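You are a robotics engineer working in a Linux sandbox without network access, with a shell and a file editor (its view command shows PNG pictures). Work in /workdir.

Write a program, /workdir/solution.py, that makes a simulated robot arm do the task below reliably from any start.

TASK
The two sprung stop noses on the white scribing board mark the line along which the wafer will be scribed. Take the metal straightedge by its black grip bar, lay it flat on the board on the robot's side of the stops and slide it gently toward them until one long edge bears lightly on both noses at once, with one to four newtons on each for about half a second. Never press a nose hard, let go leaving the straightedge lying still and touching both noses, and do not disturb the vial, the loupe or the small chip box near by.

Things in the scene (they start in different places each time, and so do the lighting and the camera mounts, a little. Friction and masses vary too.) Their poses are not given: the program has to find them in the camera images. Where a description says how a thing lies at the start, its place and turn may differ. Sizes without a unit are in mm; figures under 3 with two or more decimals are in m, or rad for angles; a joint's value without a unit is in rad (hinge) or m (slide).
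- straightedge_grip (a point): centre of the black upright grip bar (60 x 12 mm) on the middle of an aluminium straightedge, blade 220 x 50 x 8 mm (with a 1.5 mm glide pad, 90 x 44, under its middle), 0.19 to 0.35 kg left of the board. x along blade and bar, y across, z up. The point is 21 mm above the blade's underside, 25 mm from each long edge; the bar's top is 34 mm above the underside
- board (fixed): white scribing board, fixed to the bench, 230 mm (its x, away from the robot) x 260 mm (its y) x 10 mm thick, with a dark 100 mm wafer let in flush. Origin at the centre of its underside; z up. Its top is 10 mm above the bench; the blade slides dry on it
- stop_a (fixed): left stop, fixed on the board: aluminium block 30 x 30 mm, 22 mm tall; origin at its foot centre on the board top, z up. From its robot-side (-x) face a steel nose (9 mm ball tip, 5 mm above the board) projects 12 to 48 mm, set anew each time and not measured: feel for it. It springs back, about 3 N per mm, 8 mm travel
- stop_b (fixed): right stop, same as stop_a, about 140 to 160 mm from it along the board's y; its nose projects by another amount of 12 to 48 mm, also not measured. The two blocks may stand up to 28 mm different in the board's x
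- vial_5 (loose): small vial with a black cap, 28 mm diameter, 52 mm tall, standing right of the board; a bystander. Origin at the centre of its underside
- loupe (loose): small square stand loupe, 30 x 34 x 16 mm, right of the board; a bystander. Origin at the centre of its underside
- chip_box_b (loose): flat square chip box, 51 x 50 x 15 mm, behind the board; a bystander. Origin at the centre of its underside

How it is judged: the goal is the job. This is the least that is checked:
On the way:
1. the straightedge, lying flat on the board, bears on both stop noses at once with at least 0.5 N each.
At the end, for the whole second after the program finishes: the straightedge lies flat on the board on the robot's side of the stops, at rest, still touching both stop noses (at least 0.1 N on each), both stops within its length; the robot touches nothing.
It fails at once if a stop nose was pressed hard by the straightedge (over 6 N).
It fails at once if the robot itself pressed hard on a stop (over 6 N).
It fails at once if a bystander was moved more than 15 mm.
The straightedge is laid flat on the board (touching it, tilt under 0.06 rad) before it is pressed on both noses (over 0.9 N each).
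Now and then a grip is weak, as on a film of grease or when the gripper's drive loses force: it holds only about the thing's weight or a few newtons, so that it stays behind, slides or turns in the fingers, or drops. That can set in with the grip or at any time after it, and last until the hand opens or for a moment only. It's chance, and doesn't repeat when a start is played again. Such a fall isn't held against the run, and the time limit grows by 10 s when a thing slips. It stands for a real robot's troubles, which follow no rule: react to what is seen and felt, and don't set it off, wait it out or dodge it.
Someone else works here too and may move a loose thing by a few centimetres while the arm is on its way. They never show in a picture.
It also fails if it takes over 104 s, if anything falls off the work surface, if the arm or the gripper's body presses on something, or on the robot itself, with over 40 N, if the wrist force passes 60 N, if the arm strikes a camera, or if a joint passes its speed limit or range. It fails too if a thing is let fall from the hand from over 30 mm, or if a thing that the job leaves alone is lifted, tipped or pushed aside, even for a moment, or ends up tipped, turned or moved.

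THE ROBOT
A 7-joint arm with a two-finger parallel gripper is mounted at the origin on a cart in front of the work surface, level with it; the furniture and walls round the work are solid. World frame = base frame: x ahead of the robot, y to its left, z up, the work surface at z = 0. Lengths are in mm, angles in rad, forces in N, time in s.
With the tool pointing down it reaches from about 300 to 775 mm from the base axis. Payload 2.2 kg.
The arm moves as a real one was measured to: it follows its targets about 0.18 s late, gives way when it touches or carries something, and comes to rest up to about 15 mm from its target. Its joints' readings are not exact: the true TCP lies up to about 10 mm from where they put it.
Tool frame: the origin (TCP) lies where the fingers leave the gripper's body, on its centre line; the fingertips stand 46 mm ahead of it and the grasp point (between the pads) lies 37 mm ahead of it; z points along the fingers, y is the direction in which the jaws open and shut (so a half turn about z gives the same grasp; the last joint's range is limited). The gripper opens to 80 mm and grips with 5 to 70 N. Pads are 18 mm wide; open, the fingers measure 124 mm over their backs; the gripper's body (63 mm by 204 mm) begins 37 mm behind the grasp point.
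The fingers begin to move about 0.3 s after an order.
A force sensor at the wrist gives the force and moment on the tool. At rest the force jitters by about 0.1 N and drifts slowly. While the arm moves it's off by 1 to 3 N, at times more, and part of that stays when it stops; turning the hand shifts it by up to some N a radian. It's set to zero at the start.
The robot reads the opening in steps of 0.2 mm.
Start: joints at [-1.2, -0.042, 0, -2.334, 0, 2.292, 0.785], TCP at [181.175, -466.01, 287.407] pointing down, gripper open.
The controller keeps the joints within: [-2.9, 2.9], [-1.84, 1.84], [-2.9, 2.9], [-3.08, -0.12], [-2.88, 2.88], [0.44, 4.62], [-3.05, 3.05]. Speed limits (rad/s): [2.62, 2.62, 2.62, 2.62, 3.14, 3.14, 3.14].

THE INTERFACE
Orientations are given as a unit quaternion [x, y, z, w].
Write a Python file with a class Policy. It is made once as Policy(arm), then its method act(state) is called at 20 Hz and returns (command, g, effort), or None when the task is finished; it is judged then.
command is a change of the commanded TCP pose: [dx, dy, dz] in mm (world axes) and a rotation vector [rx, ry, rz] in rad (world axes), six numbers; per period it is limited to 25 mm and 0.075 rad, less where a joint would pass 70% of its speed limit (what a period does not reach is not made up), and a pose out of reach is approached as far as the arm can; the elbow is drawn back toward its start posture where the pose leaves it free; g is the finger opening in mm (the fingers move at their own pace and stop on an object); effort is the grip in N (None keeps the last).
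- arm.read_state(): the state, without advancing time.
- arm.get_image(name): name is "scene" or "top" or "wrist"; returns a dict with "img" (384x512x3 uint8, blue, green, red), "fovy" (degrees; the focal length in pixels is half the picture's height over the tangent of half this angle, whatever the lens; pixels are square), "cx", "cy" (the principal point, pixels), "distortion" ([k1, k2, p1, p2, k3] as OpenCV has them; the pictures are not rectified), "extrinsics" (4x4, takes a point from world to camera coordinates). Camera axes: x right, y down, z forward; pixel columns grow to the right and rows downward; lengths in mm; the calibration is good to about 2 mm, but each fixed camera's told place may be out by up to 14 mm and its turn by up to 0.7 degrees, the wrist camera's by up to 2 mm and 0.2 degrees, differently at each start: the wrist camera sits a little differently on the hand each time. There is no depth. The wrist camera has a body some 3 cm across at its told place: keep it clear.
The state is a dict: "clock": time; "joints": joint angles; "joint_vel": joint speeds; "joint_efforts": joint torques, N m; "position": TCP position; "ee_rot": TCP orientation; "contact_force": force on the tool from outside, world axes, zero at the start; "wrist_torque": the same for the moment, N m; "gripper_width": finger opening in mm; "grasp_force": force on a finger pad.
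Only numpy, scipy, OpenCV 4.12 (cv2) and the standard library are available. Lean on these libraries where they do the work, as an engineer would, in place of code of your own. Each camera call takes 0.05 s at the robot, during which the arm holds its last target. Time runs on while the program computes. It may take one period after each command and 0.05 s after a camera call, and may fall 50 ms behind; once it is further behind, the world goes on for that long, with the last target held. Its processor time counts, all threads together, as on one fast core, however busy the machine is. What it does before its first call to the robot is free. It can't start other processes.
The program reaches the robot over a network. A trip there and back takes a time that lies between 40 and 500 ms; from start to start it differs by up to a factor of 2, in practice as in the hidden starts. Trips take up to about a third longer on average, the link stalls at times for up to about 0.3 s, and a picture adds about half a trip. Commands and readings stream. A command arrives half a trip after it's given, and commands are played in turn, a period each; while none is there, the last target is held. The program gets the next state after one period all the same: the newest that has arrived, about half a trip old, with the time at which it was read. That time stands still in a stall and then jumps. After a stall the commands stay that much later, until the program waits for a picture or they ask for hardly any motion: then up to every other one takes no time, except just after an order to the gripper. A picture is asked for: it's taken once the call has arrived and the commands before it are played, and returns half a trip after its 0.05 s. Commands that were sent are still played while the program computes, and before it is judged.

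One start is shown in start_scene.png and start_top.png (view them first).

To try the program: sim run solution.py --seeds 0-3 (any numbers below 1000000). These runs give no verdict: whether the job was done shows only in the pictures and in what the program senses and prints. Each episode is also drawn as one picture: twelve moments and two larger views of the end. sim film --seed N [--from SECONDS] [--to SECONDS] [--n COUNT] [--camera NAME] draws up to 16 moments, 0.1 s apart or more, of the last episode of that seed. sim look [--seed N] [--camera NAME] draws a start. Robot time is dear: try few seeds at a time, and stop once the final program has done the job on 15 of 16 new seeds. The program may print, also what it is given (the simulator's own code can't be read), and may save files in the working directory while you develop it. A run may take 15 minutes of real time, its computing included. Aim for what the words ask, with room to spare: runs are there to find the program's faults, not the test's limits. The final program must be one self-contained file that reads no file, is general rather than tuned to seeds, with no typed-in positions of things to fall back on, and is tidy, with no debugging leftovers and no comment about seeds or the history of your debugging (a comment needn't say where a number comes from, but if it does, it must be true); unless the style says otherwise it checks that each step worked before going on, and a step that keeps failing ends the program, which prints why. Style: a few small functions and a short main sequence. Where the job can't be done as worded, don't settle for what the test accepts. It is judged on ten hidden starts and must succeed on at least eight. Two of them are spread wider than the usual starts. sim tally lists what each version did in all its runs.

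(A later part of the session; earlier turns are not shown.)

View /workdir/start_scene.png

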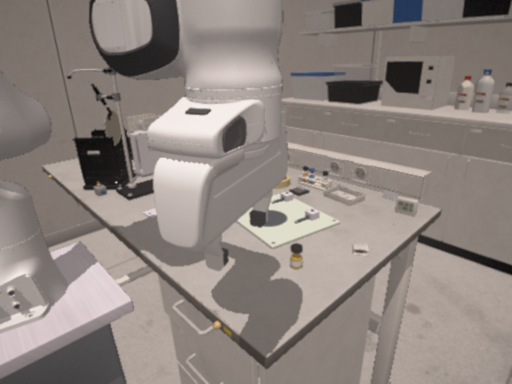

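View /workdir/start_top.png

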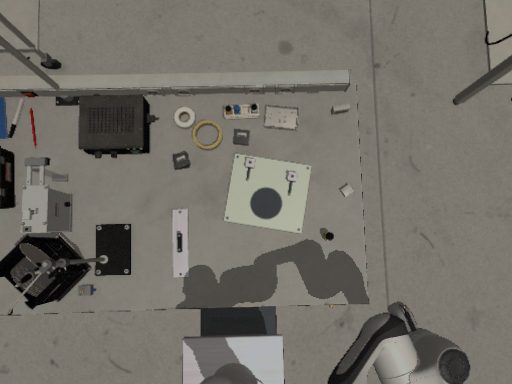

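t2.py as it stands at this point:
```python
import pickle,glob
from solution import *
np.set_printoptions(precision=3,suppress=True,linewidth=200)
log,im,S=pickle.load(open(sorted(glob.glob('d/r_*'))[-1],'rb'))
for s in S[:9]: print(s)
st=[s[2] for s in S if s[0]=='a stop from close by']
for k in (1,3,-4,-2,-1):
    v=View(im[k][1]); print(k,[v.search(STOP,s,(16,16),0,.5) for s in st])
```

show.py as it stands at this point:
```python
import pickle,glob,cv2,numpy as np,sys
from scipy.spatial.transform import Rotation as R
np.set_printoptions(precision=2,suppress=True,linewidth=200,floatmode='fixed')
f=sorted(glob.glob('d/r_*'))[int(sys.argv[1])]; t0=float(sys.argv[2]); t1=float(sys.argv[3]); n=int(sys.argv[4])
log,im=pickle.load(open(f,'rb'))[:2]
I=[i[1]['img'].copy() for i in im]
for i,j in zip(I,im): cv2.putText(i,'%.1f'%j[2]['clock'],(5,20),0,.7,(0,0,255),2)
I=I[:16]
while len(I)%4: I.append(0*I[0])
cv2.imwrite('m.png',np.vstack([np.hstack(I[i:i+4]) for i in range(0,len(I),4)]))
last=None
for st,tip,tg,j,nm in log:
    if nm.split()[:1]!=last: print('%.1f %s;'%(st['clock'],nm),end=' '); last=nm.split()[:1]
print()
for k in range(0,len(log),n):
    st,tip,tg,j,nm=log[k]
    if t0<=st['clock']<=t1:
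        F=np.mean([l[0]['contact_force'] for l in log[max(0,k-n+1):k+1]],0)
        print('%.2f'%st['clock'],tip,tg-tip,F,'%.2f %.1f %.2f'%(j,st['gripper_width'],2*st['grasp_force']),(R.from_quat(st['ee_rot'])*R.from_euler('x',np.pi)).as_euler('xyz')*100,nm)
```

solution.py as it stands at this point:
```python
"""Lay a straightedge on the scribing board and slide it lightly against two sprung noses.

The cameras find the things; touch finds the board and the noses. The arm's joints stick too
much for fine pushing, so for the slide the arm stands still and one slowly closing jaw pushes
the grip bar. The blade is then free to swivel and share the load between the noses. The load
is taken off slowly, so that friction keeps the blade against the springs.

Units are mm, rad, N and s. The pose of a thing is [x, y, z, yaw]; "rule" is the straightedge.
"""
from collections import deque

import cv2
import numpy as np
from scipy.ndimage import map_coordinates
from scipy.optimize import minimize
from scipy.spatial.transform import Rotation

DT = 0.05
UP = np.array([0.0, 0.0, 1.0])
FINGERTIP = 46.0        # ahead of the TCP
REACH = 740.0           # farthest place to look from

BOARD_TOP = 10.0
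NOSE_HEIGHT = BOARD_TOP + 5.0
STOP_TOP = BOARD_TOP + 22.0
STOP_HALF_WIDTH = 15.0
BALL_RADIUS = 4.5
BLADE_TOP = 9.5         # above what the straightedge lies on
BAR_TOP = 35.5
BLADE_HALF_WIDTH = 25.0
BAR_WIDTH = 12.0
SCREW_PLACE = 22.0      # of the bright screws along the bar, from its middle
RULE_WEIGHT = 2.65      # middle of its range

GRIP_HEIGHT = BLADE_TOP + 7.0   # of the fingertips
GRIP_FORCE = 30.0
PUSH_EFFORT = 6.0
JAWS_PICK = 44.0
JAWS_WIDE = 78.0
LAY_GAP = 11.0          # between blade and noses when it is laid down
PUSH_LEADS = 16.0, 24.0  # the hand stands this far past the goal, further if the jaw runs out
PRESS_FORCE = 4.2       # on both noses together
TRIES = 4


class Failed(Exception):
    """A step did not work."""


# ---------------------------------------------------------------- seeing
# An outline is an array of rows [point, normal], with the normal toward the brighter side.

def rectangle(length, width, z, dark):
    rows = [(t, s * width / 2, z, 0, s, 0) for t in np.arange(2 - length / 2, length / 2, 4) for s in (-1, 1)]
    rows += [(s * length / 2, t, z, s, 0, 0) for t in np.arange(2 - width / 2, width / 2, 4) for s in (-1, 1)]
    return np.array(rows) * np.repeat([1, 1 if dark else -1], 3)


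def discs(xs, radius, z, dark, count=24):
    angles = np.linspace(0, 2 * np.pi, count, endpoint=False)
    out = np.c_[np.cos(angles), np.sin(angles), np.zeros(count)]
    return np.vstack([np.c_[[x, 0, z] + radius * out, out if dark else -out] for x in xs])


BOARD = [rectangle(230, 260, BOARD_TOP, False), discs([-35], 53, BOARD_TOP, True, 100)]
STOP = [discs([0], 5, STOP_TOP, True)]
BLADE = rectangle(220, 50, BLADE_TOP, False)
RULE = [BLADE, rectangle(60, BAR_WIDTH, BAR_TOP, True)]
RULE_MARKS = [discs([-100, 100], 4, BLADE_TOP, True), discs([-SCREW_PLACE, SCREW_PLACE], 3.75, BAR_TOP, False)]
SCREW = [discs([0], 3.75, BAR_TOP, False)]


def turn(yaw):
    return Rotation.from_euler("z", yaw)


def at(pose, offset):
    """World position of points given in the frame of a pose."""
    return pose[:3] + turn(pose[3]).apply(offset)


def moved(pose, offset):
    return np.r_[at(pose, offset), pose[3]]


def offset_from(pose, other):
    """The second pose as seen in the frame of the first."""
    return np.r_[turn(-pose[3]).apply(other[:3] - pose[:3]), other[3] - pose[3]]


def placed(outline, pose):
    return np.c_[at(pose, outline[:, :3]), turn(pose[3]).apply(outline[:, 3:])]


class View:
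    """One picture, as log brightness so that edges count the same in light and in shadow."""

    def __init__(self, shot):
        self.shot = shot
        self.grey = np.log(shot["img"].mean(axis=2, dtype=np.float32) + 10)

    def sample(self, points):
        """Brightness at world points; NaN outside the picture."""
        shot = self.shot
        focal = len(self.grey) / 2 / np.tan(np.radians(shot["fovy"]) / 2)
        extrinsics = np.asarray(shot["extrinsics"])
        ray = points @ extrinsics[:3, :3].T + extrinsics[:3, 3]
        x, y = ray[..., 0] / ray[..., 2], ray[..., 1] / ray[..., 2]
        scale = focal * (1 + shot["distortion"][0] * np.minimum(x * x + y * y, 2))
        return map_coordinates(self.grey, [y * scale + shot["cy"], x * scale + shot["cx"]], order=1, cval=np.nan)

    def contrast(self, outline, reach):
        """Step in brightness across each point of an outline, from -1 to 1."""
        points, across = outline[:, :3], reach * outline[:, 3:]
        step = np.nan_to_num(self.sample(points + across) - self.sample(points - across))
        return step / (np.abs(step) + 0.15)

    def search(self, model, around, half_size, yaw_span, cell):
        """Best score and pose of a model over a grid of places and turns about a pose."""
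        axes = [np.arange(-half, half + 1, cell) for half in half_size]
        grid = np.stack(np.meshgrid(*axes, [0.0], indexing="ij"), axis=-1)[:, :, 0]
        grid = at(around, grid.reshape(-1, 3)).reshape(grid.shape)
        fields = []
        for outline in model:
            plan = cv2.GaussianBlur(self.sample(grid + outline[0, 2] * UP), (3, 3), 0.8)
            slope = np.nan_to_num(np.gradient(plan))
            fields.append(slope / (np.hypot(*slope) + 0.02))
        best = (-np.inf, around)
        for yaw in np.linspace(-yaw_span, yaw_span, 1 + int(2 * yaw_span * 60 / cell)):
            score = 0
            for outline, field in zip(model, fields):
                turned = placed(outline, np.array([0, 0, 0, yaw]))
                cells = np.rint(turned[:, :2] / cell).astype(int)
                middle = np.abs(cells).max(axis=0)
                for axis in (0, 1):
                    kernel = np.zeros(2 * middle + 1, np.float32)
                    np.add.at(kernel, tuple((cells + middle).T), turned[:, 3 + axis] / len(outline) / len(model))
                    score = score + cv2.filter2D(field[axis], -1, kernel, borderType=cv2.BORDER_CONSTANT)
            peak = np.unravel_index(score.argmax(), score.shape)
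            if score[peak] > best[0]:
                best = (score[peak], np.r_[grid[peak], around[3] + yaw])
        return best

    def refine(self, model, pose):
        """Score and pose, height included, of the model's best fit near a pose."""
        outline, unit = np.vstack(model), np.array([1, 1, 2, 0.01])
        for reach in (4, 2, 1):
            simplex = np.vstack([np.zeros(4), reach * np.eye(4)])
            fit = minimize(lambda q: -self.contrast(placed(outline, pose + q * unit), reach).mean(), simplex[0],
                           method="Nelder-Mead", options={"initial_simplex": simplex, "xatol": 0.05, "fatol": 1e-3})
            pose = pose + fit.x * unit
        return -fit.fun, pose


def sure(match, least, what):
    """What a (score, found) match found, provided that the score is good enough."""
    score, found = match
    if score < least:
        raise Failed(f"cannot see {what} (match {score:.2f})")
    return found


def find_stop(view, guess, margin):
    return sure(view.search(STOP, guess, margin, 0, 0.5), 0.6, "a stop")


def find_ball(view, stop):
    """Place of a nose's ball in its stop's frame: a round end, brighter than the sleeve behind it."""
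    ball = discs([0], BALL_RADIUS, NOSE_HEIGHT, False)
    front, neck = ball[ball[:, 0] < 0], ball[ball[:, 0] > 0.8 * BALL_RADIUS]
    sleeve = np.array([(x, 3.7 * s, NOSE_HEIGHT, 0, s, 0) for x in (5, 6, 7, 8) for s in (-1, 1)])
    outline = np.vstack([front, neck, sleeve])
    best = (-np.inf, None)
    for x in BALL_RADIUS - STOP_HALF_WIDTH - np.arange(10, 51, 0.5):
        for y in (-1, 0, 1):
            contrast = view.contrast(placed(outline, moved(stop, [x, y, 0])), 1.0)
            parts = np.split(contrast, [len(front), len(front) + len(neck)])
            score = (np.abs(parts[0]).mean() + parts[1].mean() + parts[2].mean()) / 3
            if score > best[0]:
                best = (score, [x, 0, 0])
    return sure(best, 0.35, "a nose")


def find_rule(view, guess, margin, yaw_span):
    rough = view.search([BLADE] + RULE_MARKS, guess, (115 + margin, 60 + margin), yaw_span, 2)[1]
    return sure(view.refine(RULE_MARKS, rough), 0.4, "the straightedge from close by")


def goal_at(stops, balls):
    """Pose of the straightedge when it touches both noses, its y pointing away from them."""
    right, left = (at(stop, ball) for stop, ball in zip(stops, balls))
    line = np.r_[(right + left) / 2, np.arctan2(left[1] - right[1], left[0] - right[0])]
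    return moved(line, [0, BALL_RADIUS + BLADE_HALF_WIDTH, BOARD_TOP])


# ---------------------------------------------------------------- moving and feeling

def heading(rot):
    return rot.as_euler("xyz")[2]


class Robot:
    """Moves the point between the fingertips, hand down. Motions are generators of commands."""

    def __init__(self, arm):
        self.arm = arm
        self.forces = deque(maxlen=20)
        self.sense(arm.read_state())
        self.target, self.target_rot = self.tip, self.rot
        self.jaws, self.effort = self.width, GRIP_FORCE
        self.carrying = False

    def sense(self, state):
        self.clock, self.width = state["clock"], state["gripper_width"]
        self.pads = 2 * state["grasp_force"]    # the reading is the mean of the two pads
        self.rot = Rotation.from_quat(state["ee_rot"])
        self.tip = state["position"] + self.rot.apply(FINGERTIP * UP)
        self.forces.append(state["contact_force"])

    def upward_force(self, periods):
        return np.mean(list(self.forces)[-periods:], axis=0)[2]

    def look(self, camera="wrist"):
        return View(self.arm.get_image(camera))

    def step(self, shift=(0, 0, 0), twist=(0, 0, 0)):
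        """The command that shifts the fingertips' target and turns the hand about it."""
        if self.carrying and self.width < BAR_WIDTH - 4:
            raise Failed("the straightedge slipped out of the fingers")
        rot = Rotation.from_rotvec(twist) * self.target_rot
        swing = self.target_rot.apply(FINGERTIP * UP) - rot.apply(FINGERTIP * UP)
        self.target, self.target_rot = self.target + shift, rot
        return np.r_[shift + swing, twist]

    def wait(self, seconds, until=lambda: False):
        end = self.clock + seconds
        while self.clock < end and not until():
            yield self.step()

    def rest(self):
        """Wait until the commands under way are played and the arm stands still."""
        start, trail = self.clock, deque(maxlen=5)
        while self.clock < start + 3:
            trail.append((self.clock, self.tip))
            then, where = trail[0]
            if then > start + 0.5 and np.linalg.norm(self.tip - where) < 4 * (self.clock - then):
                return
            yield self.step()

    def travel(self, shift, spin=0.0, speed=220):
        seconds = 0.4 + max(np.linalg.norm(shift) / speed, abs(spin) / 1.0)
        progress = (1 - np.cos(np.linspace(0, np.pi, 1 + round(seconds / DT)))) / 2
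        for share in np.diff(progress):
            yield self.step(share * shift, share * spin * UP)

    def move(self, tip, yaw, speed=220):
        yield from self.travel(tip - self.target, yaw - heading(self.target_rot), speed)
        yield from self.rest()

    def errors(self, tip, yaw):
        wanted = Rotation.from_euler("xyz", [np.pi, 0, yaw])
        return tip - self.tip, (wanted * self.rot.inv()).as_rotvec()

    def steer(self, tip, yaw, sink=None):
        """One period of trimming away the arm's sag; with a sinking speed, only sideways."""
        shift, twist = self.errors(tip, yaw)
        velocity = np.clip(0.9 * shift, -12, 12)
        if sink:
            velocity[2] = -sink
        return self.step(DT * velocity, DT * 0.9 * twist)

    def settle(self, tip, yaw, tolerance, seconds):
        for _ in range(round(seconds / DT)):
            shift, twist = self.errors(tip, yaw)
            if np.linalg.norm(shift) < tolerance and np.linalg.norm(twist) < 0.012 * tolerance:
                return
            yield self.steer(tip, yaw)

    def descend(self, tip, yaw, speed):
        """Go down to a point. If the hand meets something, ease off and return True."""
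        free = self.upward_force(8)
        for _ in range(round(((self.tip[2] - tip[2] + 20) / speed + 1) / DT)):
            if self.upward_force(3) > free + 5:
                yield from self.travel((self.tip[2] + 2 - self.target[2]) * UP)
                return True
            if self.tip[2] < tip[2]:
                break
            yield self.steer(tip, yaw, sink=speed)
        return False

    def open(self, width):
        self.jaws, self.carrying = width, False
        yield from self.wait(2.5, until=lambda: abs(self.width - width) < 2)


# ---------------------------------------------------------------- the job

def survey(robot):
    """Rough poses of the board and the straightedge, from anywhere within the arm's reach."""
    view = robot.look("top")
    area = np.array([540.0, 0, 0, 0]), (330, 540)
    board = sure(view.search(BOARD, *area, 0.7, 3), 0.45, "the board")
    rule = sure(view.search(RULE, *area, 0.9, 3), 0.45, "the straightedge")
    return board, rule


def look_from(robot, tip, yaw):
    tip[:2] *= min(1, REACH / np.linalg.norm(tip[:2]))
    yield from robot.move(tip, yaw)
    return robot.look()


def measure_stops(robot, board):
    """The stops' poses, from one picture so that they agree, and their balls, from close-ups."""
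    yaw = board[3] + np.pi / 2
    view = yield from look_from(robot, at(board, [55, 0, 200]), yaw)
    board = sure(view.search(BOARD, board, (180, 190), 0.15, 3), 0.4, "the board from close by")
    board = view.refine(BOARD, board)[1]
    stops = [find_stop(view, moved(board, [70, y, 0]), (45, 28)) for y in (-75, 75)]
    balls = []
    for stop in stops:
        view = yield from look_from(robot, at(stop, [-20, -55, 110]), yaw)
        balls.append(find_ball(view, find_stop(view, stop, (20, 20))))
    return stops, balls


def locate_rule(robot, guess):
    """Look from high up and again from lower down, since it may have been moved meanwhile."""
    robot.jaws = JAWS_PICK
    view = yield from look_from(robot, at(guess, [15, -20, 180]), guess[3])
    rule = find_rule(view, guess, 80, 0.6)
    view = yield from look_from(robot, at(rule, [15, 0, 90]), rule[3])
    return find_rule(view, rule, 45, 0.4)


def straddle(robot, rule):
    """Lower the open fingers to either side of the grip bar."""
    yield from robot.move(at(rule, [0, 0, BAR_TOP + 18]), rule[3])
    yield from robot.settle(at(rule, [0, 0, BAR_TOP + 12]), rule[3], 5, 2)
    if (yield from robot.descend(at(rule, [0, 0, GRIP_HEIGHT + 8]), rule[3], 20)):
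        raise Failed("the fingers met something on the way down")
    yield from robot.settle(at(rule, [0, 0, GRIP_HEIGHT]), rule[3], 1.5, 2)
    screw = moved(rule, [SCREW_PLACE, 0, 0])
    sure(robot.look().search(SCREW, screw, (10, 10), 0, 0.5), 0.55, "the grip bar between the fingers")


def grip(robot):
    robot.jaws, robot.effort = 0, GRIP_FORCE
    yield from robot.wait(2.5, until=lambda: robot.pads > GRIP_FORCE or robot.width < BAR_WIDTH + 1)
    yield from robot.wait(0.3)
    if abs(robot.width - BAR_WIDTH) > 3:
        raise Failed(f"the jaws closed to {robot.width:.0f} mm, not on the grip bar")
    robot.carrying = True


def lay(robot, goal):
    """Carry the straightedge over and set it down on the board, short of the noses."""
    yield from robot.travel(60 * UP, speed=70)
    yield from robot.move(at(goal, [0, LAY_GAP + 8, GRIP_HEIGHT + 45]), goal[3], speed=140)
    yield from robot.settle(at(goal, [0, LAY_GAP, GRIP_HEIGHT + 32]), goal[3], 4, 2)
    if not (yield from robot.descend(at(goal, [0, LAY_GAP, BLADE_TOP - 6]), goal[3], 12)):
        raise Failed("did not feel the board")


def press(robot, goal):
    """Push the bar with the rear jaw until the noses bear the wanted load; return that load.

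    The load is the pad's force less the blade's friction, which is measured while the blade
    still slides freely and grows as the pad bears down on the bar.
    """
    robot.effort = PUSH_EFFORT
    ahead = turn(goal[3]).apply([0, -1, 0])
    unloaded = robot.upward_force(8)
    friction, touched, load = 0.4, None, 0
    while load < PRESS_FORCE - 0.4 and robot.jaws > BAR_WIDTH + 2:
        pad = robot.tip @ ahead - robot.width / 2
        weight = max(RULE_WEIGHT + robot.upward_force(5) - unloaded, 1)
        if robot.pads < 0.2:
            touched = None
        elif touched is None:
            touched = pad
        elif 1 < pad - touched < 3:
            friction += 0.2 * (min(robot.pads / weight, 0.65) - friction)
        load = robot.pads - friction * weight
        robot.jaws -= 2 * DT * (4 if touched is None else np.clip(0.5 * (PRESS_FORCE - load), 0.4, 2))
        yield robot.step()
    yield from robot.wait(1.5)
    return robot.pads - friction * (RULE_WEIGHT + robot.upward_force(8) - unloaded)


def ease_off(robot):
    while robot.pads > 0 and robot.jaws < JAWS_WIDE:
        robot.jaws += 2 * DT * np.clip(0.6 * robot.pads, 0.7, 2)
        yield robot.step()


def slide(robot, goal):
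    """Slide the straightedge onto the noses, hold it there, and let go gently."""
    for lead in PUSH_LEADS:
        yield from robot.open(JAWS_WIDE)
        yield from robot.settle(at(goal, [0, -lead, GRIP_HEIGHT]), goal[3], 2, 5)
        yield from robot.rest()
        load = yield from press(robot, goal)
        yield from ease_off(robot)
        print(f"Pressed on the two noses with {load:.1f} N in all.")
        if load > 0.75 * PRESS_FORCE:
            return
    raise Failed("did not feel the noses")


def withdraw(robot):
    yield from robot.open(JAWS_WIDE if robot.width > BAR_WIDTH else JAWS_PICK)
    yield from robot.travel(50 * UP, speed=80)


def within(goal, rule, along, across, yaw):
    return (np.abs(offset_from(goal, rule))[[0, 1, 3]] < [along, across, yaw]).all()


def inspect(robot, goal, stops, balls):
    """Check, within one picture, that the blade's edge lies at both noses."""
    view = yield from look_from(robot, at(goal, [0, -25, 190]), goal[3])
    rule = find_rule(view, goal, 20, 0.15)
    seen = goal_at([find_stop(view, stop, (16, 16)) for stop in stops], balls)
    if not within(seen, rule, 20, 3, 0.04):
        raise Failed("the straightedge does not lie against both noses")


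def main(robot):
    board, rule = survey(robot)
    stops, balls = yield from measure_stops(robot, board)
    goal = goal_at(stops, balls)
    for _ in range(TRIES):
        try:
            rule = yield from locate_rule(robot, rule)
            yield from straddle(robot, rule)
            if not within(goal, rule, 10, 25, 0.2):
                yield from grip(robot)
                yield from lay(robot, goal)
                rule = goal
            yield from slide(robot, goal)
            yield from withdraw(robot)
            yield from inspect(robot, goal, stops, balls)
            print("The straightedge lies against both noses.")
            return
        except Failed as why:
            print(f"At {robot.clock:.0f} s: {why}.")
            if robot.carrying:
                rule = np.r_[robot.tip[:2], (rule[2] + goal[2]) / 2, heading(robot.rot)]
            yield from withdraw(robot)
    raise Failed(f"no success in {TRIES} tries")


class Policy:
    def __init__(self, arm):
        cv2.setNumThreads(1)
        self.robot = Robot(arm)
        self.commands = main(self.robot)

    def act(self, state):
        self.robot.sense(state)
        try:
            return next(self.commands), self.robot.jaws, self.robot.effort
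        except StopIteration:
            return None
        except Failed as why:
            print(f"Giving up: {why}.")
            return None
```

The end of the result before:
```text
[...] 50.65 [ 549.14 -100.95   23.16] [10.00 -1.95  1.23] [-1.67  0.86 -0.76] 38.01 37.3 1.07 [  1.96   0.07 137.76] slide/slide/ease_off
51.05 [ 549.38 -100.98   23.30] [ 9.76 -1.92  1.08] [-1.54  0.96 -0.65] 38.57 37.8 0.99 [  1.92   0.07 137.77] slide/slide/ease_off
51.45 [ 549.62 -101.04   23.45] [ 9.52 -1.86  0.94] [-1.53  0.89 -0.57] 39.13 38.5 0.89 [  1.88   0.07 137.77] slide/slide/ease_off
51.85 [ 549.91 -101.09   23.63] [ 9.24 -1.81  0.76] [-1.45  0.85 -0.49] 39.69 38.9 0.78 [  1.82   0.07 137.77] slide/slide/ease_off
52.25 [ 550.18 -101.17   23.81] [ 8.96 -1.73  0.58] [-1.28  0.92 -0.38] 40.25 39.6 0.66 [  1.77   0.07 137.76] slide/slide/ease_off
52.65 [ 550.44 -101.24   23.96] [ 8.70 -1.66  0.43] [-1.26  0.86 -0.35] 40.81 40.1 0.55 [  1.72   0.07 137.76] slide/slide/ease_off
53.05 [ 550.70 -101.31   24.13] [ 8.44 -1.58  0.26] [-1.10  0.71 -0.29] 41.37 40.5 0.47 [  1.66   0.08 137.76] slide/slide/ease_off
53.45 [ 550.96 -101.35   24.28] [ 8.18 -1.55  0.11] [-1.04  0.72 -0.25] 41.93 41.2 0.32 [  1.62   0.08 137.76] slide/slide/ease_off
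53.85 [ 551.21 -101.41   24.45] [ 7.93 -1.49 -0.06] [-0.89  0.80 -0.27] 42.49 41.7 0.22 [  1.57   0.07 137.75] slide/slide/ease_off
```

```bash
cd /workdir; cat > t2.py <<'E'
import pickle,glob
from solution import *
np.set_printoptions(precision=2,suppress=True,linewidth=200)
def dots(r,z): return np.vstack([discs([-103,103],r,z,True)+[0,y,0,0,0,0] for y in (-118,118)])
for f in sorted(glob.glob('d/r_*'))[-5:]:
    log,im,S=pickle.load(open(f,'rb'))
    b=[s[2] for s in S if s[0]=='the board from close by'][0]; v=View(im[1][1])
    R=[s[2][2] for s in S if s[0]=='the straightedge from close by']
    print('rule z',np.array(R),'grip',[l[1][2] for l in log if 'grip' in l[4]][-1].round(1),'touch',[l[1][2] for l in log if 'lay/descend' in l[4]][-1].round(1),'push min',min(l[1][2] for l in log if 'press' in l[4]).round(1))
    for m in (BOARD,BOARD[:1],[dots(2,10),BOARD[1]]):
        print('   ',[ (round(float(s),2),p[2].round(1).item()) for s,p in (v.refine(m,b+[0,0,z,0]) for z in (-6,0,6))])
E
python3 t2.py
python3 - <<'E'
s=open('nose.py').read()
a=s.index('        def gap'); b=s.index("        O.append")
s=s[:a]+'''        def shift(A,B,x0,x1,mask):
            g=lambda I:(lambda d:(d/(np.hypot(*d)+.01)).transpose(1,2,0).astype(np.float32))(np.array(np.gradient(cv2.GaussianBlur(I,(0,0),1.5))))
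            T=g(A)[25:-25,x0:x1]*mask[25:-25,x0:x1,None]
            m=cv2.matchTemplate(np.pad(g(B),((0,0),(20,20),(0,0)))[5:-5,x0:x1+40],T.astype(np.float32),cv2.TM_CCORR)
            y,x=np.unravel_index(m.argmax(),m.shape); x=min(max(x,1),39); l,c,r=m[y,x-1:x+2]
            return (x-20+.5*(l-r)/(l-2*c+r))*res
        e=80+np.gradient(cv2.GaussianBlur(P[0],(0,0),2)[60:120].mean(0))[80:160].argmin()
        Y,X=np.mgrid[:180,:700]; rr=np.hypot(X-(e-48),Y-87)
        bm=((rr>34)&(rr<56)&(X<e-24)&(X>e-84))*1.; sm=((abs(X-e)<9)&(abs(Y-87)>24)&(abs(Y-87)<48))*1.
        N=[3*(shift(P[0],P[k],5,e,bm)-shift(P[0],P[k],e-10,e+10,sm)) for k in (1,2)]
        print(f[-9:],'len %.0f pressed %.2f N left %.2f N'%(L-10.5,*N))
'''+s[b:]
open('nose.py','w').write(s)
E
python3 nose.py 4
```

```text
rule z [ 0.13  0.5   0.04  0.48 12.97] grip 16.3 touch 26.7 push min 23.4
    [(0.58, -0.4), (0.58, -0.4), (0.58, -0.3)]
    [(0.55, -1.2), (0.54, -1.0), (0.55, -1.2)]
    [(0.79, 3.4), (0.79, 3.4), (0.79, 3.4)]
rule z [-1.51 -1.69 10.83] grip 14.9 touch 25.7 push min 21.8
    [(0.54, -2.4), (0.54, -2.5), (0.54, -2.4)]
    [(0.46, -2.6), (0.46, -2.6), (0.46, -2.6)]
    [(0.82, 1.2), (0.82, 1.2), (0.82, 1.2)]
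rule z [-0.19 -0.55 11.82] grip 15.5 touch 25.9 push min 22.6
    [(0.61, -1.5), (0.61, -1.6), (0.61, -1.5)]
    [(0.56, -1.7), (0.56, -1.8), (0.56, -1.8)]
    [(0.83, 2.3), (0.83, 2.3), (0.83, 2.3)]
rule z [ 0.93  1.04 13.56] grip 17.6 touch 28.0 push min 22.4
    [(0.51, -2.1), (0.51, -2.1), (0.51, -2.1)]
    [(0.45, -1.6), (0.45, -1.6), (0.45, -1.7)]
    [(0.8, 3.2), (0.8, 3.2), (0.8, 3.2)]
rule z [-1.33 -1.38 11.07] grip 14.9 touch 25.3 push min 21.7
    [(0.61, -2.1), (0.61, -2.1), (0.61, -2.1)]
    [(0.56, -2.3), (0.56, -2.3), (0.56, -2.3)]
    [(0.83, 1.6), (0.83, 1.5), (0.83, 1.6)]
93103.pkl len 46 pressed 1.87 N left 0.58 N
95609.pkl len 33 pressed 1.36 N left 0.43 N
97853.pkl len 27 pressed 1.91 N left 0.41 N
03671.pkl len 36 pressed 1.54 N left 0.57 N
```

```bash
cd /workdir; python3 - <<'E'
s=open('solution.py').read()
def rep(a,b):
    global s
    assert s.count(a)==1,a
    s=s.replace(a,b)
rep('def discs(xs, radius, z, dark, count=24):','def discs(xs, radius, z, dark, ys=(0,), count=24):')
rep('np.c_[[x, 0, z] + radius * out, out if dark else -out] for x in xs]','np.c_[[x, y, z] + radius * out, out if dark else -out] for x in xs for y in ys]')
rep('BOARD = [rectangle(230, 260, BOARD_TOP, False), discs([-35], 53, BOARD_TOP, True, 100)]','''WAFER_RIM = discs([-35], 53, BOARD_TOP, True, count=100)
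BOARD = [rectangle(230, 260, BOARD_TOP, False), WAFER_RIM]
BOARD_MARKS = [discs([-103, 103], 2, BOARD_TOP, True, ys=(-118, 118)), WAFER_RIM]''')
rep('''    board = view.refine(BOARD, board)[1]
''','''    board = sure(view.refine(BOARD_MARKS, view.refine(BOARD, board)[1]), 0.45, "the board's markings")
''')
rep('PRESS_FORCE = 4.2','PRESS_FORCE = 4.8'); rep('PUSH_EFFORT = 6.0','PUSH_EFFORT = 8.0')
rep('if load > 0.75 * PRESS_FORCE','if load > 0.7 * PRESS_FORCE')
open('solution.py','w').write(s)
E
cat solution.py wrap.txt > dev.py; sim run dev.py --seeds 6-11; python3 nose.py 6
```

```text
seed 6: ran (64.28 s, 1.52 s of it while the program computed)
  peaks (forces smoothed over 0.04 s; joint_speed as a share of its limit): {'wrist_N': 11.59, 'joint_speed': 0.48}
  printed:
    offset [282.549 203.736 -13.341  -1.006]
    Pressed on the two noses with 4.5 N in all.
    offset [-4.14  -0.11  -0.459 -0.005]
    The straightedge lies against both noses.
    scores [0.79, 0.74, 0.78, 0.82, 0.92, 0.86, 0.88, 0.83, 0.87, 0.75, 0.89, 0.88, 0.96, 0.9, 0.92, 0.86] mu 0.53 jaws min 29.9 pad max 9.6
seed 7: ran (66.47 s, 1.52 s of it while the program computed)
  peaks (forces smoothed over 0.04 s; joint_speed as a share of its limit): {'wrist_N': 12.82, 'joint_speed': 0.48}
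  printed:
    offset [282.485 189.536 -13.771  -1.494]
    Pressed on the two noses with 4.4 N in all.
    offset [-3.855 -0.743  0.03  -0.004]
    The straightedge lies against both noses.
    scores [0.84, 0.84, 0.85, 0.81, 0.93, 0.87, 0.87, 0.75, 0.9, 0.82, 0.89, 0.88, 0.96, 0.89, 0.93, 0.88] mu 0.63 jaws min 22.8 pad max 10.8
seed 8: ran (66.59 s, 1.5 s of it while the program computed)
  peaks (forces smoothed over 0.04 s; joint_speed as a share of its limit): {'wrist_N': 13.53, 'joint_speed': 0.49}; upsets: ['straightedge was moved 16 mm at 11.0 s']
  printed:
    offset [246.868 111.676 -13.585  -1.672]
    Pressed on the two noses with 4.5 N in all.
    offset [-2.995 -0.313 -0.511 -0.006]
    The straightedge lies against both noses.
    scores [0.82, 0.76, 0.82, 0.8, 0.93, 0.89, 0.87, 0.8, 0.89, 0.81, 0.89, 0.88, 0.97, 0.89, 0.91, 0.87] mu 0.61 jaws min 24.7 pad max 11.0
seed 9: ran (65.28 s, 1.55 s of it while the program computed)
  peaks (forces smoothed over 0.04 s; joint_speed as a share of its limit): {'wrist_N': 12.73, 'joint_speed': 0.51}; upsets: ['straightedge was moved 22 mm at 10.9 s']
  printed:
    offset [261.981  60.246 -13.471  -1.633]
    Pressed on the two noses with 4.4 N in all.
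    offset [-3.415 -0.5   -0.318  0.002]
    The straightedge lies against both noses.
    scores [0.82, 0.8, 0.83, 0.77, 0.9, 0.88, 0.86, 0.72, 0.86, 0.78, 0.82, 0.83, 0.96, 0.83, 0.9, 0.86] mu 0.56 jaws min 25.8 pad max 10.2
seed 10: ran (66.35 s, 1.47 s of it while the program computed)
  peaks (forces smoothed over 0.04 s; joint_speed as a share of its limit): {'wrist_N': 13.72, 'joint_speed': 0.44}
  printed:
    offset [295.443  65.75  -13.494  -1.274]
    Pressed on the two noses with 4.4 N in all.
    offset [-3.465 -0.275 -0.66  -0.005]
    The straightedge lies against both noses.
    scores [0.85, 0.83, 0.84, 0.83, 0.91, 0.84, 0.84, 0.8, 0.85, 0.8, 0.89, 0.88, 0.96, 0.88, 0.91, 0.84] mu 0.62 jaws min 21.4 pad max 11.1
seed 11: stopped at 104.01 s: out of time (104.01 s, 2.44 s of it while the program computed)
  peaks (forces smoothed over 0.04 s; joint_speed as a share of its limit): {'wrist_N': 14.19, 'joint_speed': 0.44}
  printed:
    offset [334.686 152.94  -13.533  -1.032]
    Pressed on the two noses with 4.4 N in all.
    offset [-3.27   3.784 -1.302  0.063]
    At 63 s: the straightedge does not lie against both noses.
    offset [-0.574  4.948 -1.15   0.064]
    Pressed on the two noses with 4.5 N in all.
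    offset [-2.751  3.576 -1.011  0.056]
    At 98 s: the straightedge does not lie against both noses.
seed 6 drawn, picture: /workdir/pics/film_18_6.png
seed 7 drawn, picture: /workdir/pics/film_18_7.png
seed 8 drawn, picture: /workdir/pics/film_18_8.png
seed 9 drawn, picture: /workdir/pics/film_18_9.png
seed 10 drawn, picture: /workdir/pics/film_18_10.png
seed 11 drawn, picture: /workdir/pics/film_18_11.png
6 run
03671.pkl len 36 pressed 1.54 N left 0.57 N
24046.pkl len 29 pressed 2.61 N left 0.69 N
24913.pkl len 21 pressed 2.04 N left 0.38 N
25237.pkl len 14 pressed 1.73 N left -0.15 N
28646.pkl len 23 pressed 2.50 N left 1.02 N
77849.pkl len 42 pressed 2.26 N left 0.17 N
```

View /workdir/pics/film_18_11.png

View /workdir/n.png

```bash
cd /workdir; sim film --seed 11 --from 4 --to 64 --n 16 --camera wrist
```

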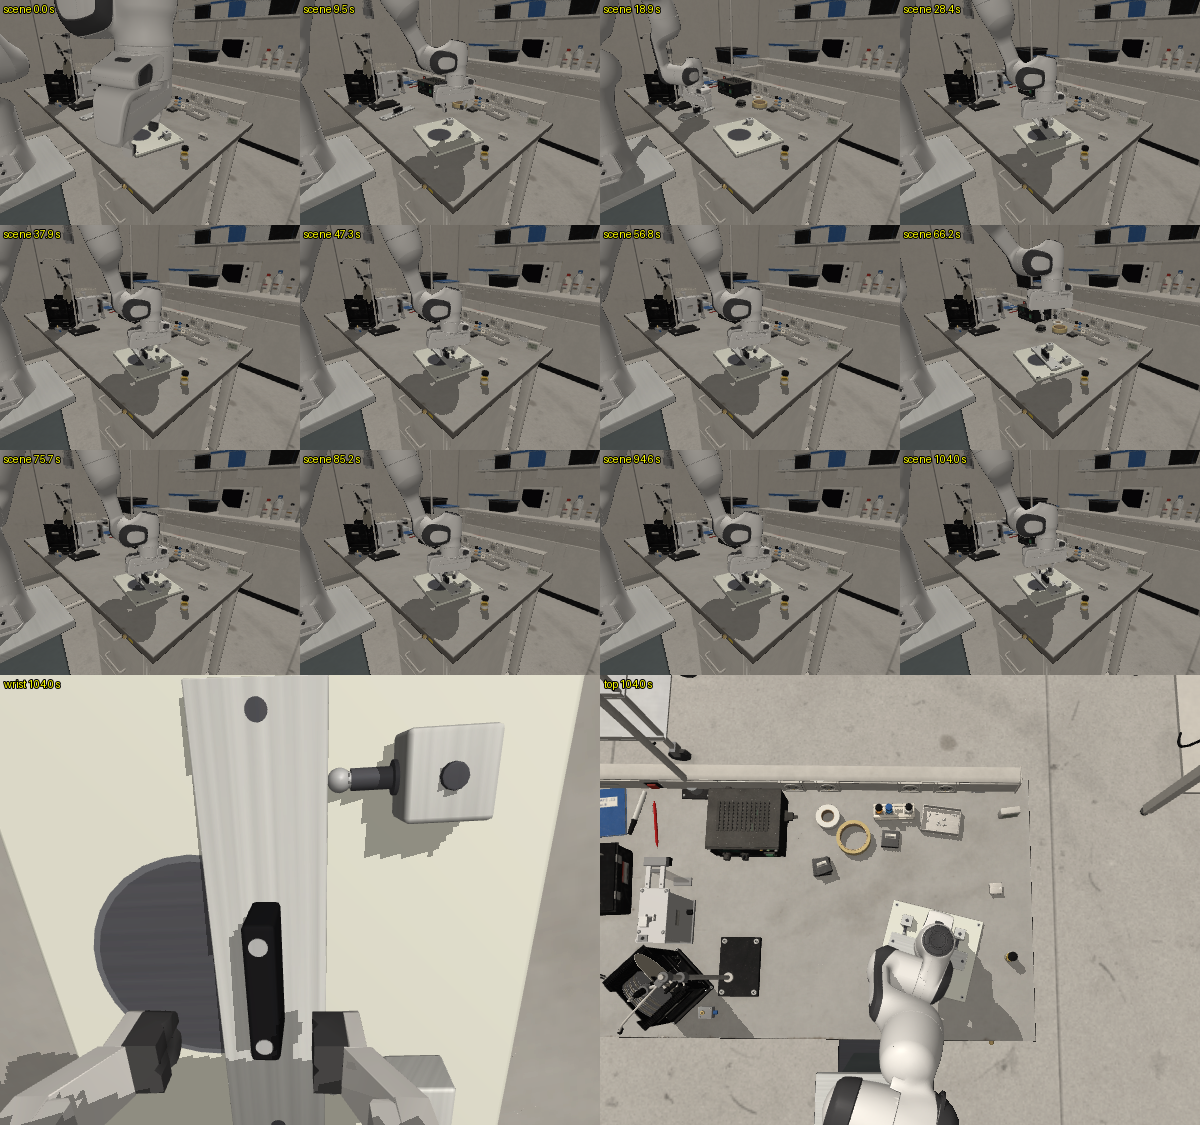

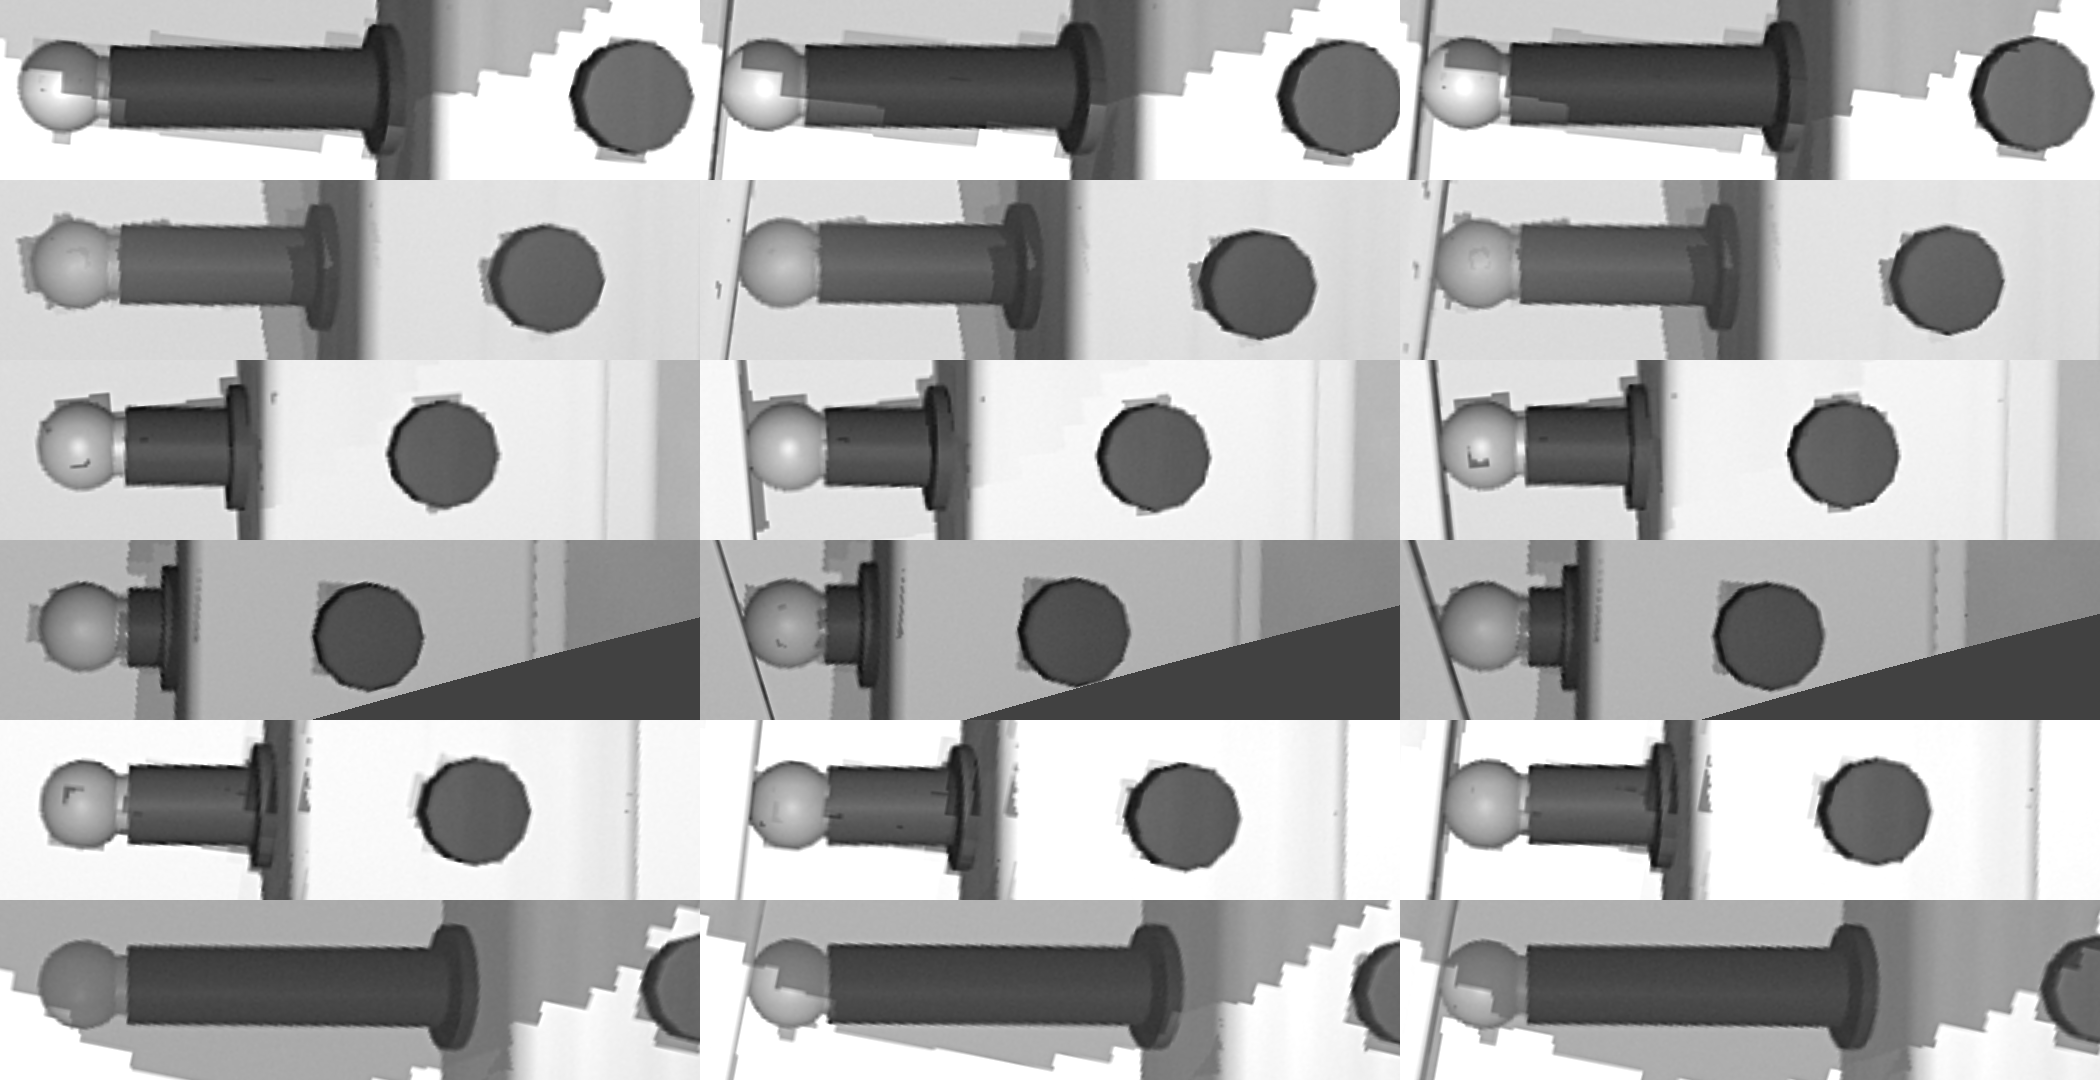

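```text
picture: /workdir/pics/part_0_11.png
```

```bash
cd /workdir; (cat solution.py wrap.txt; cat <<'E'
def main(robot):
    board, rule = survey(robot)
    print((yield from measure_stops(robot, board)))
    for s in _S: print(s)
E
) > dev2.py; sim run dev2.py --seeds 11; python3 show.py -1 0 0 1 >/dev/null
```

View /workdir/m.png

```text
seed 11: ran (10.73 s, 0.96 s of it while the program computed)
  peaks (forces smoothed over 0.04 s; joint_speed as a share of its limit): {'wrist_N': 0.91, 'joint_speed': 0.26}
  printed:
    ([array([ 534.79 , -241.984,    2.378,   -0.224]), array([568.345, -94.759,   2.378,  -0.224])], [[np.float64(-41.0), 0, 0], [np.float64(-26.5), 0, 0]])
    ('the board', 0.87, array([ 468.  , -147.  ,    0.  ,   -0.25]))
    ('the straightedge', 0.79, array([429. , 216. ,   0. ,   0.2]))
    ('the board from close by', 0.85, array([ 489.522, -159.72 ,    0.   ,   -0.25 ]))
    ("the board's markings", 0.84, array([ 489.143, -158.759,    2.378,   -0.224]))
    ('a stop', 0.91, array([ 534.79 , -241.984,    2.378,   -0.224]))
    ('a stop', 0.84, array([568.345, -94.759,   2.378,  -0.224]))
    ('a stop', 0.86, array([ 530.138, -239.898,    2.378,   -0.224]))
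    ('a nose', 0.77, [np.float64(-41.0), 0, 0])
    ('a stop', 0.86, array([568.079, -93.673,   2.378,  -0.224]))
    ('a nose', 0.79, [np.float64(-26.5), 0, 0])
    scores [0.87, 0.79, 0.85, 0.84, 0.91, 0.84, 0.86, 0.77, 0.86, 0.79] mu 0.00 jaws min 99.0 pad max 0.0
seed 11 drawn, picture: /workdir/pics/film_19_11.png
1 run
```

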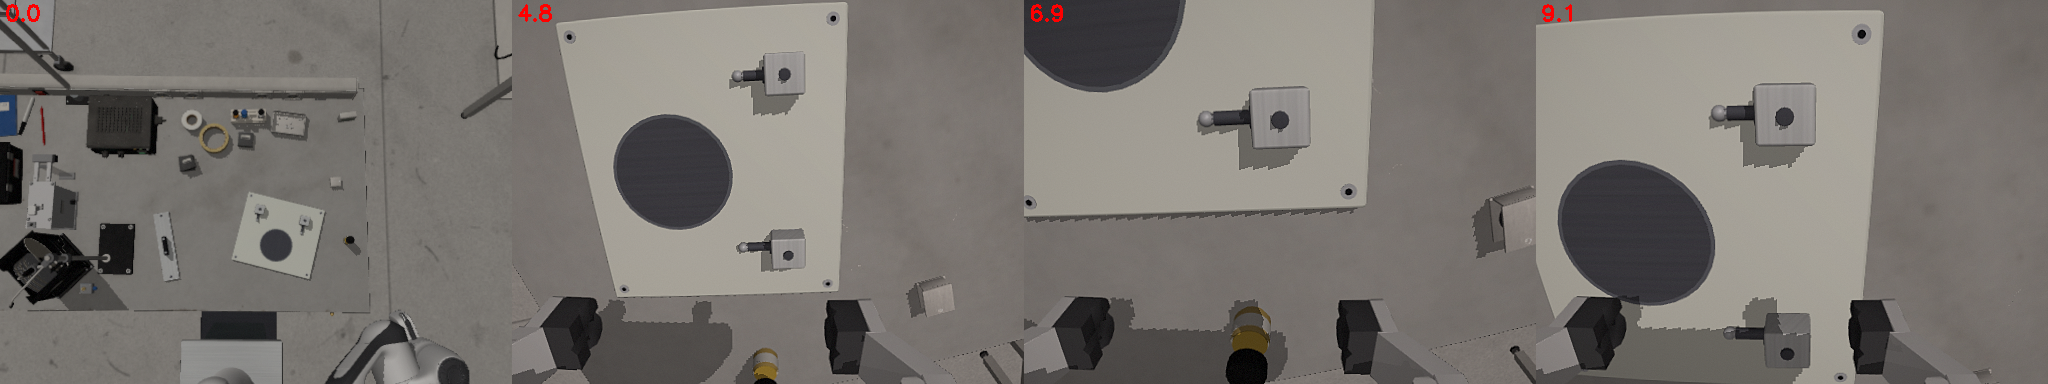

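```bash
cd /workdir; cat > t3.py <<'E'
import pickle,glob
from solution import *
np.set_printoptions(precision=2,suppress=True,linewidth=250)
def cases():
    for f in sorted(glob.glob('d/r_*')):
        D=pickle.load(open(f,'rb'))
        if len(D)<3: continue
        log,im,S=D; st=[s[2] for s in S if s[0].startswith('a stop')]
        if 'a stop from close by' in [s[0] for s in S]: st=[st[0],st[2]]
        v=View(im[1][1]); b=v.refine(BOARD_MARKS,np.array(v.refine(BOARD,[s[2] for s in S if s[0]=='the board from close by'][0])[1]))[1]
        for k in (0,1):
            v=View(im[2+k][1]); yield v,find_stop(v,np.r_[st[k][:2],b[2:]],(20,20))
    for f in sorted(glob.glob('d/e2*')):
        I=[View(i[1]) for i in pickle.load(open(f,'rb'))[1]]
        class Rb: look=lambda s,n:I[0]
        b,r=survey(Rb()); v=I[2]; b=v.refine(BOARD_MARKS,v.refine(BOARD,v.search(BOARD,b,(180,190),.1,3)[1])[1])[1]
        yield v,find_stop(v,moved(b,[70,75,0]),(45,28))
if __name__=='__main__':
  O=[]
  for v,s in cases():
    a,b=np.meshgrid(np.arange(-72,0,.15),np.arange(-10,10,.15))
    P=v.sample(at(s,np.c_[a.ravel(),b.ravel(),np.full(a.size,15.)]).reshape(a.shape+(3,)))
    I=cv2.cvtColor(np.clip(np.exp(np.nan_to_num(P))*1.2,0,255).astype(np.uint8),cv2.COLOR_GRAY2BGR)
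    for rows,c in ((abs(b[:,0])<2,(0,0,255)),):
        p=P[rows].mean(0); cv2.polylines(I,[np.c_[np.arange(len(p)),130-(p-3)*50].astype(np.int32)],False,c)
    x=find_ball(v,s)[0]; cv2.circle(I,(int((x+72)/.15),67),30,(0,255,0)); O.append(I)
  while len(O)%4: O.append(0*O[0])
  cv2.imwrite('m.png',np.vstack([np.hstack(O[i:i+4]) for i in range(0,len(O),4)]))
E
python3 t3.py
```

View /workdir/m.png

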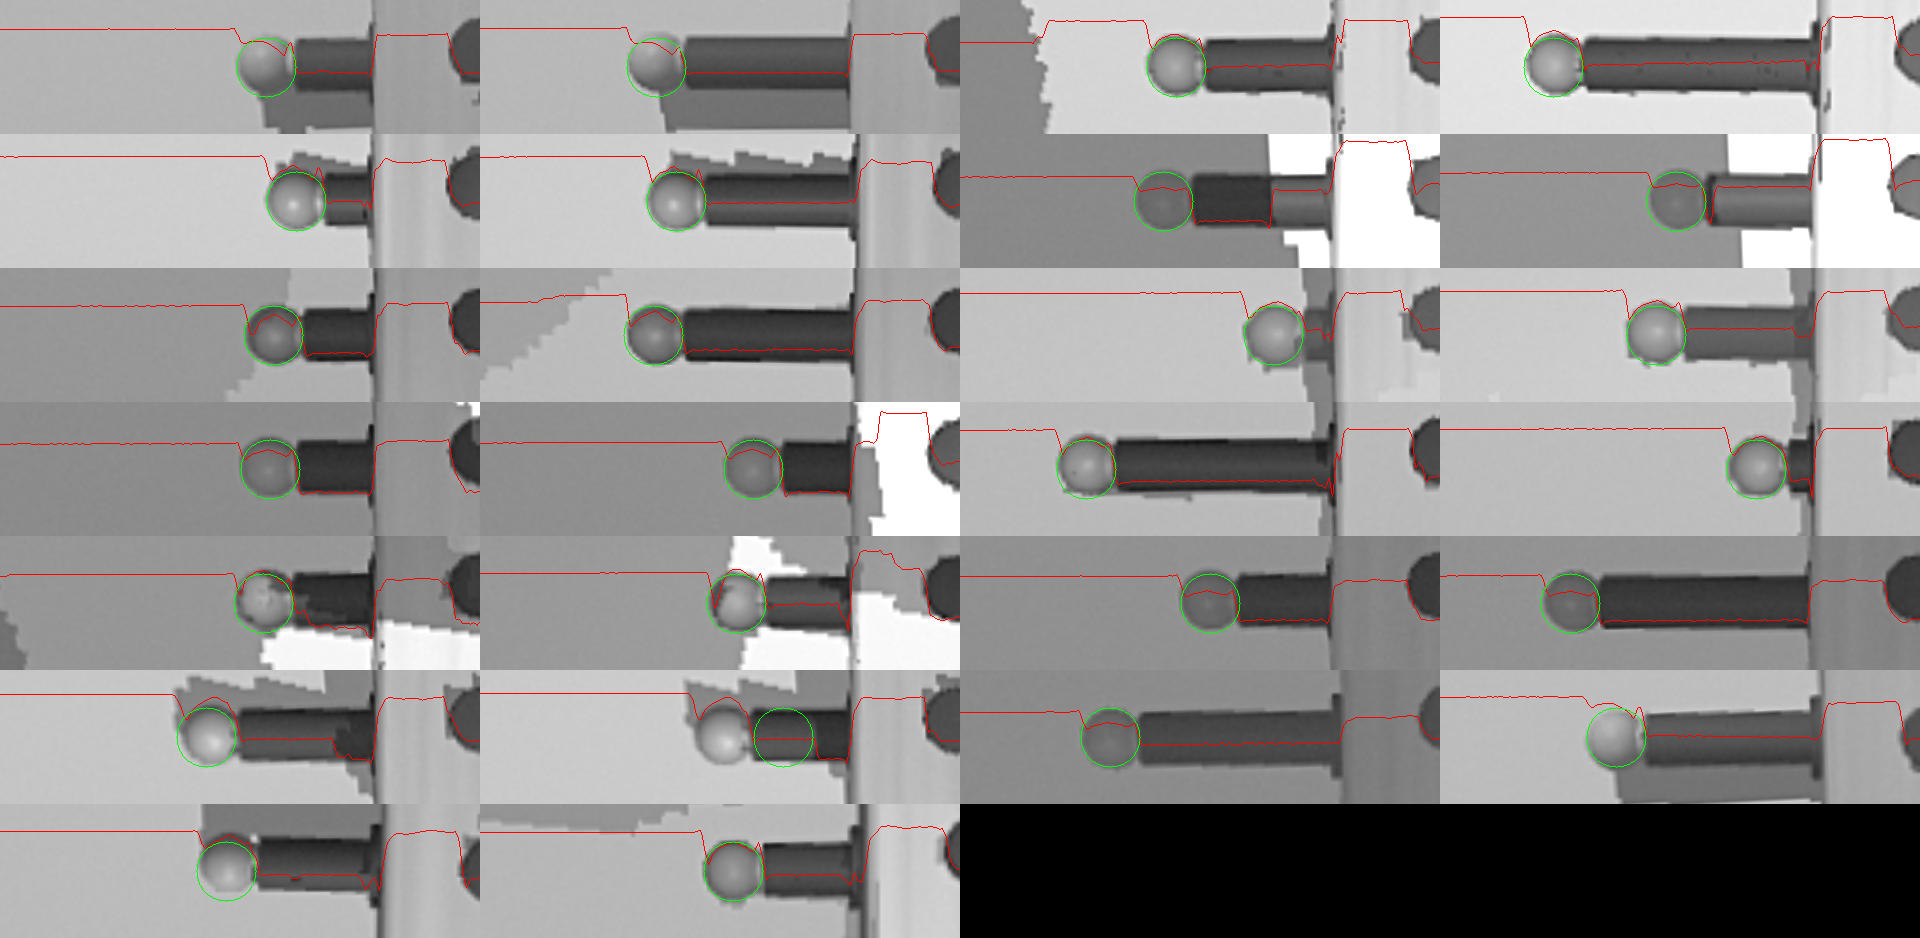

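```bash
cd /workdir; python3 - <<'E'
s=open('solution.py').read()
def rep(a,b):
    global s
    assert s.count(a)==1,a
    s=s.replace(a,b)
def block(a,b,new):
    global s
    i=s.index(a); j=s.index(b,i); s=s[:i]+new+s[j:]
block('def find_ball','def find_rule','''def ball_score(view, pose):
    """How much a place looks like a nose's ball: a light, round end to a dark sleeve."""
    ball = discs([0], BALL_RADIUS, NOSE_HEIGHT, False)
    sleeve = np.array([(x, 3.7 * s, NOSE_HEIGHT, 0, s, 0) for x in (5, 6, 7, 8) for s in (-1, 1)])
    parts = ball[ball[:, 0] < 0], ball[ball[:, 0] > 0.8 * BALL_RADIUS], sleeve
    front, neck, sides = (view.contrast(placed(part, pose), 1.0) for part in parts)
    right, middle, left = view.sample(at(pose, [[0, y, NOSE_HEIGHT] for y in (-7, 0, 7)]))
    too_dark = np.fmax((right + left) / 2 - middle - 0.3, 0)
    return (np.abs(front).mean() + neck.mean() + sides.mean()) / 3 - too_dark


def find_ball(view, stop):
    """Place of a nose's ball in its stop's frame."""
    places = [(x, y, 0) for x in BALL_RADIUS - STOP_HALF_WIDTH - np.arange(10, 51, 0.5) for y in (-1, 0, 1)]
    x, _, _ = sure(max((ball_score(view, moved(stop, place)), place) for place in places), 0.35, "a nose")
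    return np.array([x, 0, 0])


''')
rep('TRIES = 4\n','TRIES = 4\nLAST_TRY = 64.0         # a try begun later than this would not end in time\n')
rep('''            yield from withdraw(robot)
    raise Failed(f"no success in {TRIES} tries")''','''            late = robot.clock > LAST_TRY
            yield from withdraw(robot)
            if late:
                raise Failed("no time for another try")
    raise Failed(f"no success in {TRIES} tries")''')
rep('weight, 0.65)','weight, 0.7)')
open('solution.py','w').write(s)
E
cat > t4.py <<'E'
from t3 import *
import time
for v,s in cases():
    xs=-10.5-np.arange(10,51,.5); t=time.time();sc=np.array([max(ball_score(v,moved(s,[x,y,0])) for y in (-1,0,1)) for x in xs]); i=sc.argmax(); o=np.where(abs(xs-xs[i])>3,sc,-1); print(xs[i],'%.2f second %.2f at %+.0f  %.2fs'%(sc[i],o.max(),xs[o.argmax()]-xs[i],time.time()-t))
E
python3 t4.py
```

```text
-32.0 0.73 second 0.45 at +4  0.08s
-45.5 0.73 second 0.47 at +4  0.08s
-39.5 0.83 second 0.58 at +4  0.08s
-55.0 0.81 second 0.55 at +4  0.08s
-27.5 0.79 second 0.45 at +4  0.08s
-42.5 0.81 second 0.57 at +4  0.08s
-41.5 0.78 second 0.46 at +4  0.08s
-36.5 0.75 second 0.64 at +8  0.08s
-31.0 0.84 second 0.58 at +4  0.08s
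-46.0 0.84 second 0.58 at +4  0.08s
-25.0 0.72 second 0.38 at -8  0.08s
-39.5 0.78 second 0.51 at +4  0.08s
-31.5 0.80 second 0.50 at +4  0.08s
-31.0 0.81 second 0.52 at +4  0.08s
-53.0 0.83 second 0.59 at +4  0.08s
-24.5 0.75 second 0.37 at -8  0.08s
-32.5 0.75 second 0.53 at +4  0.08s
-33.5 0.82 second 0.41 at -8  0.08s
-34.5 0.80 second 0.47 at +4  0.08s
-52.5 0.80 second 0.47 at +4  0.08s
-41.0 0.77 second 0.57 at +4  0.08s
-36.0 0.77 second 0.57 at +4  0.08s
-49.5 0.76 second 0.45 at +4  0.08s
-45.5 0.72 second 0.44 at +4  0.08s
-38.0 0.77 second 0.51 at +4  0.08s
-34.0 0.82 second 0.58 at +4  0.08s
```

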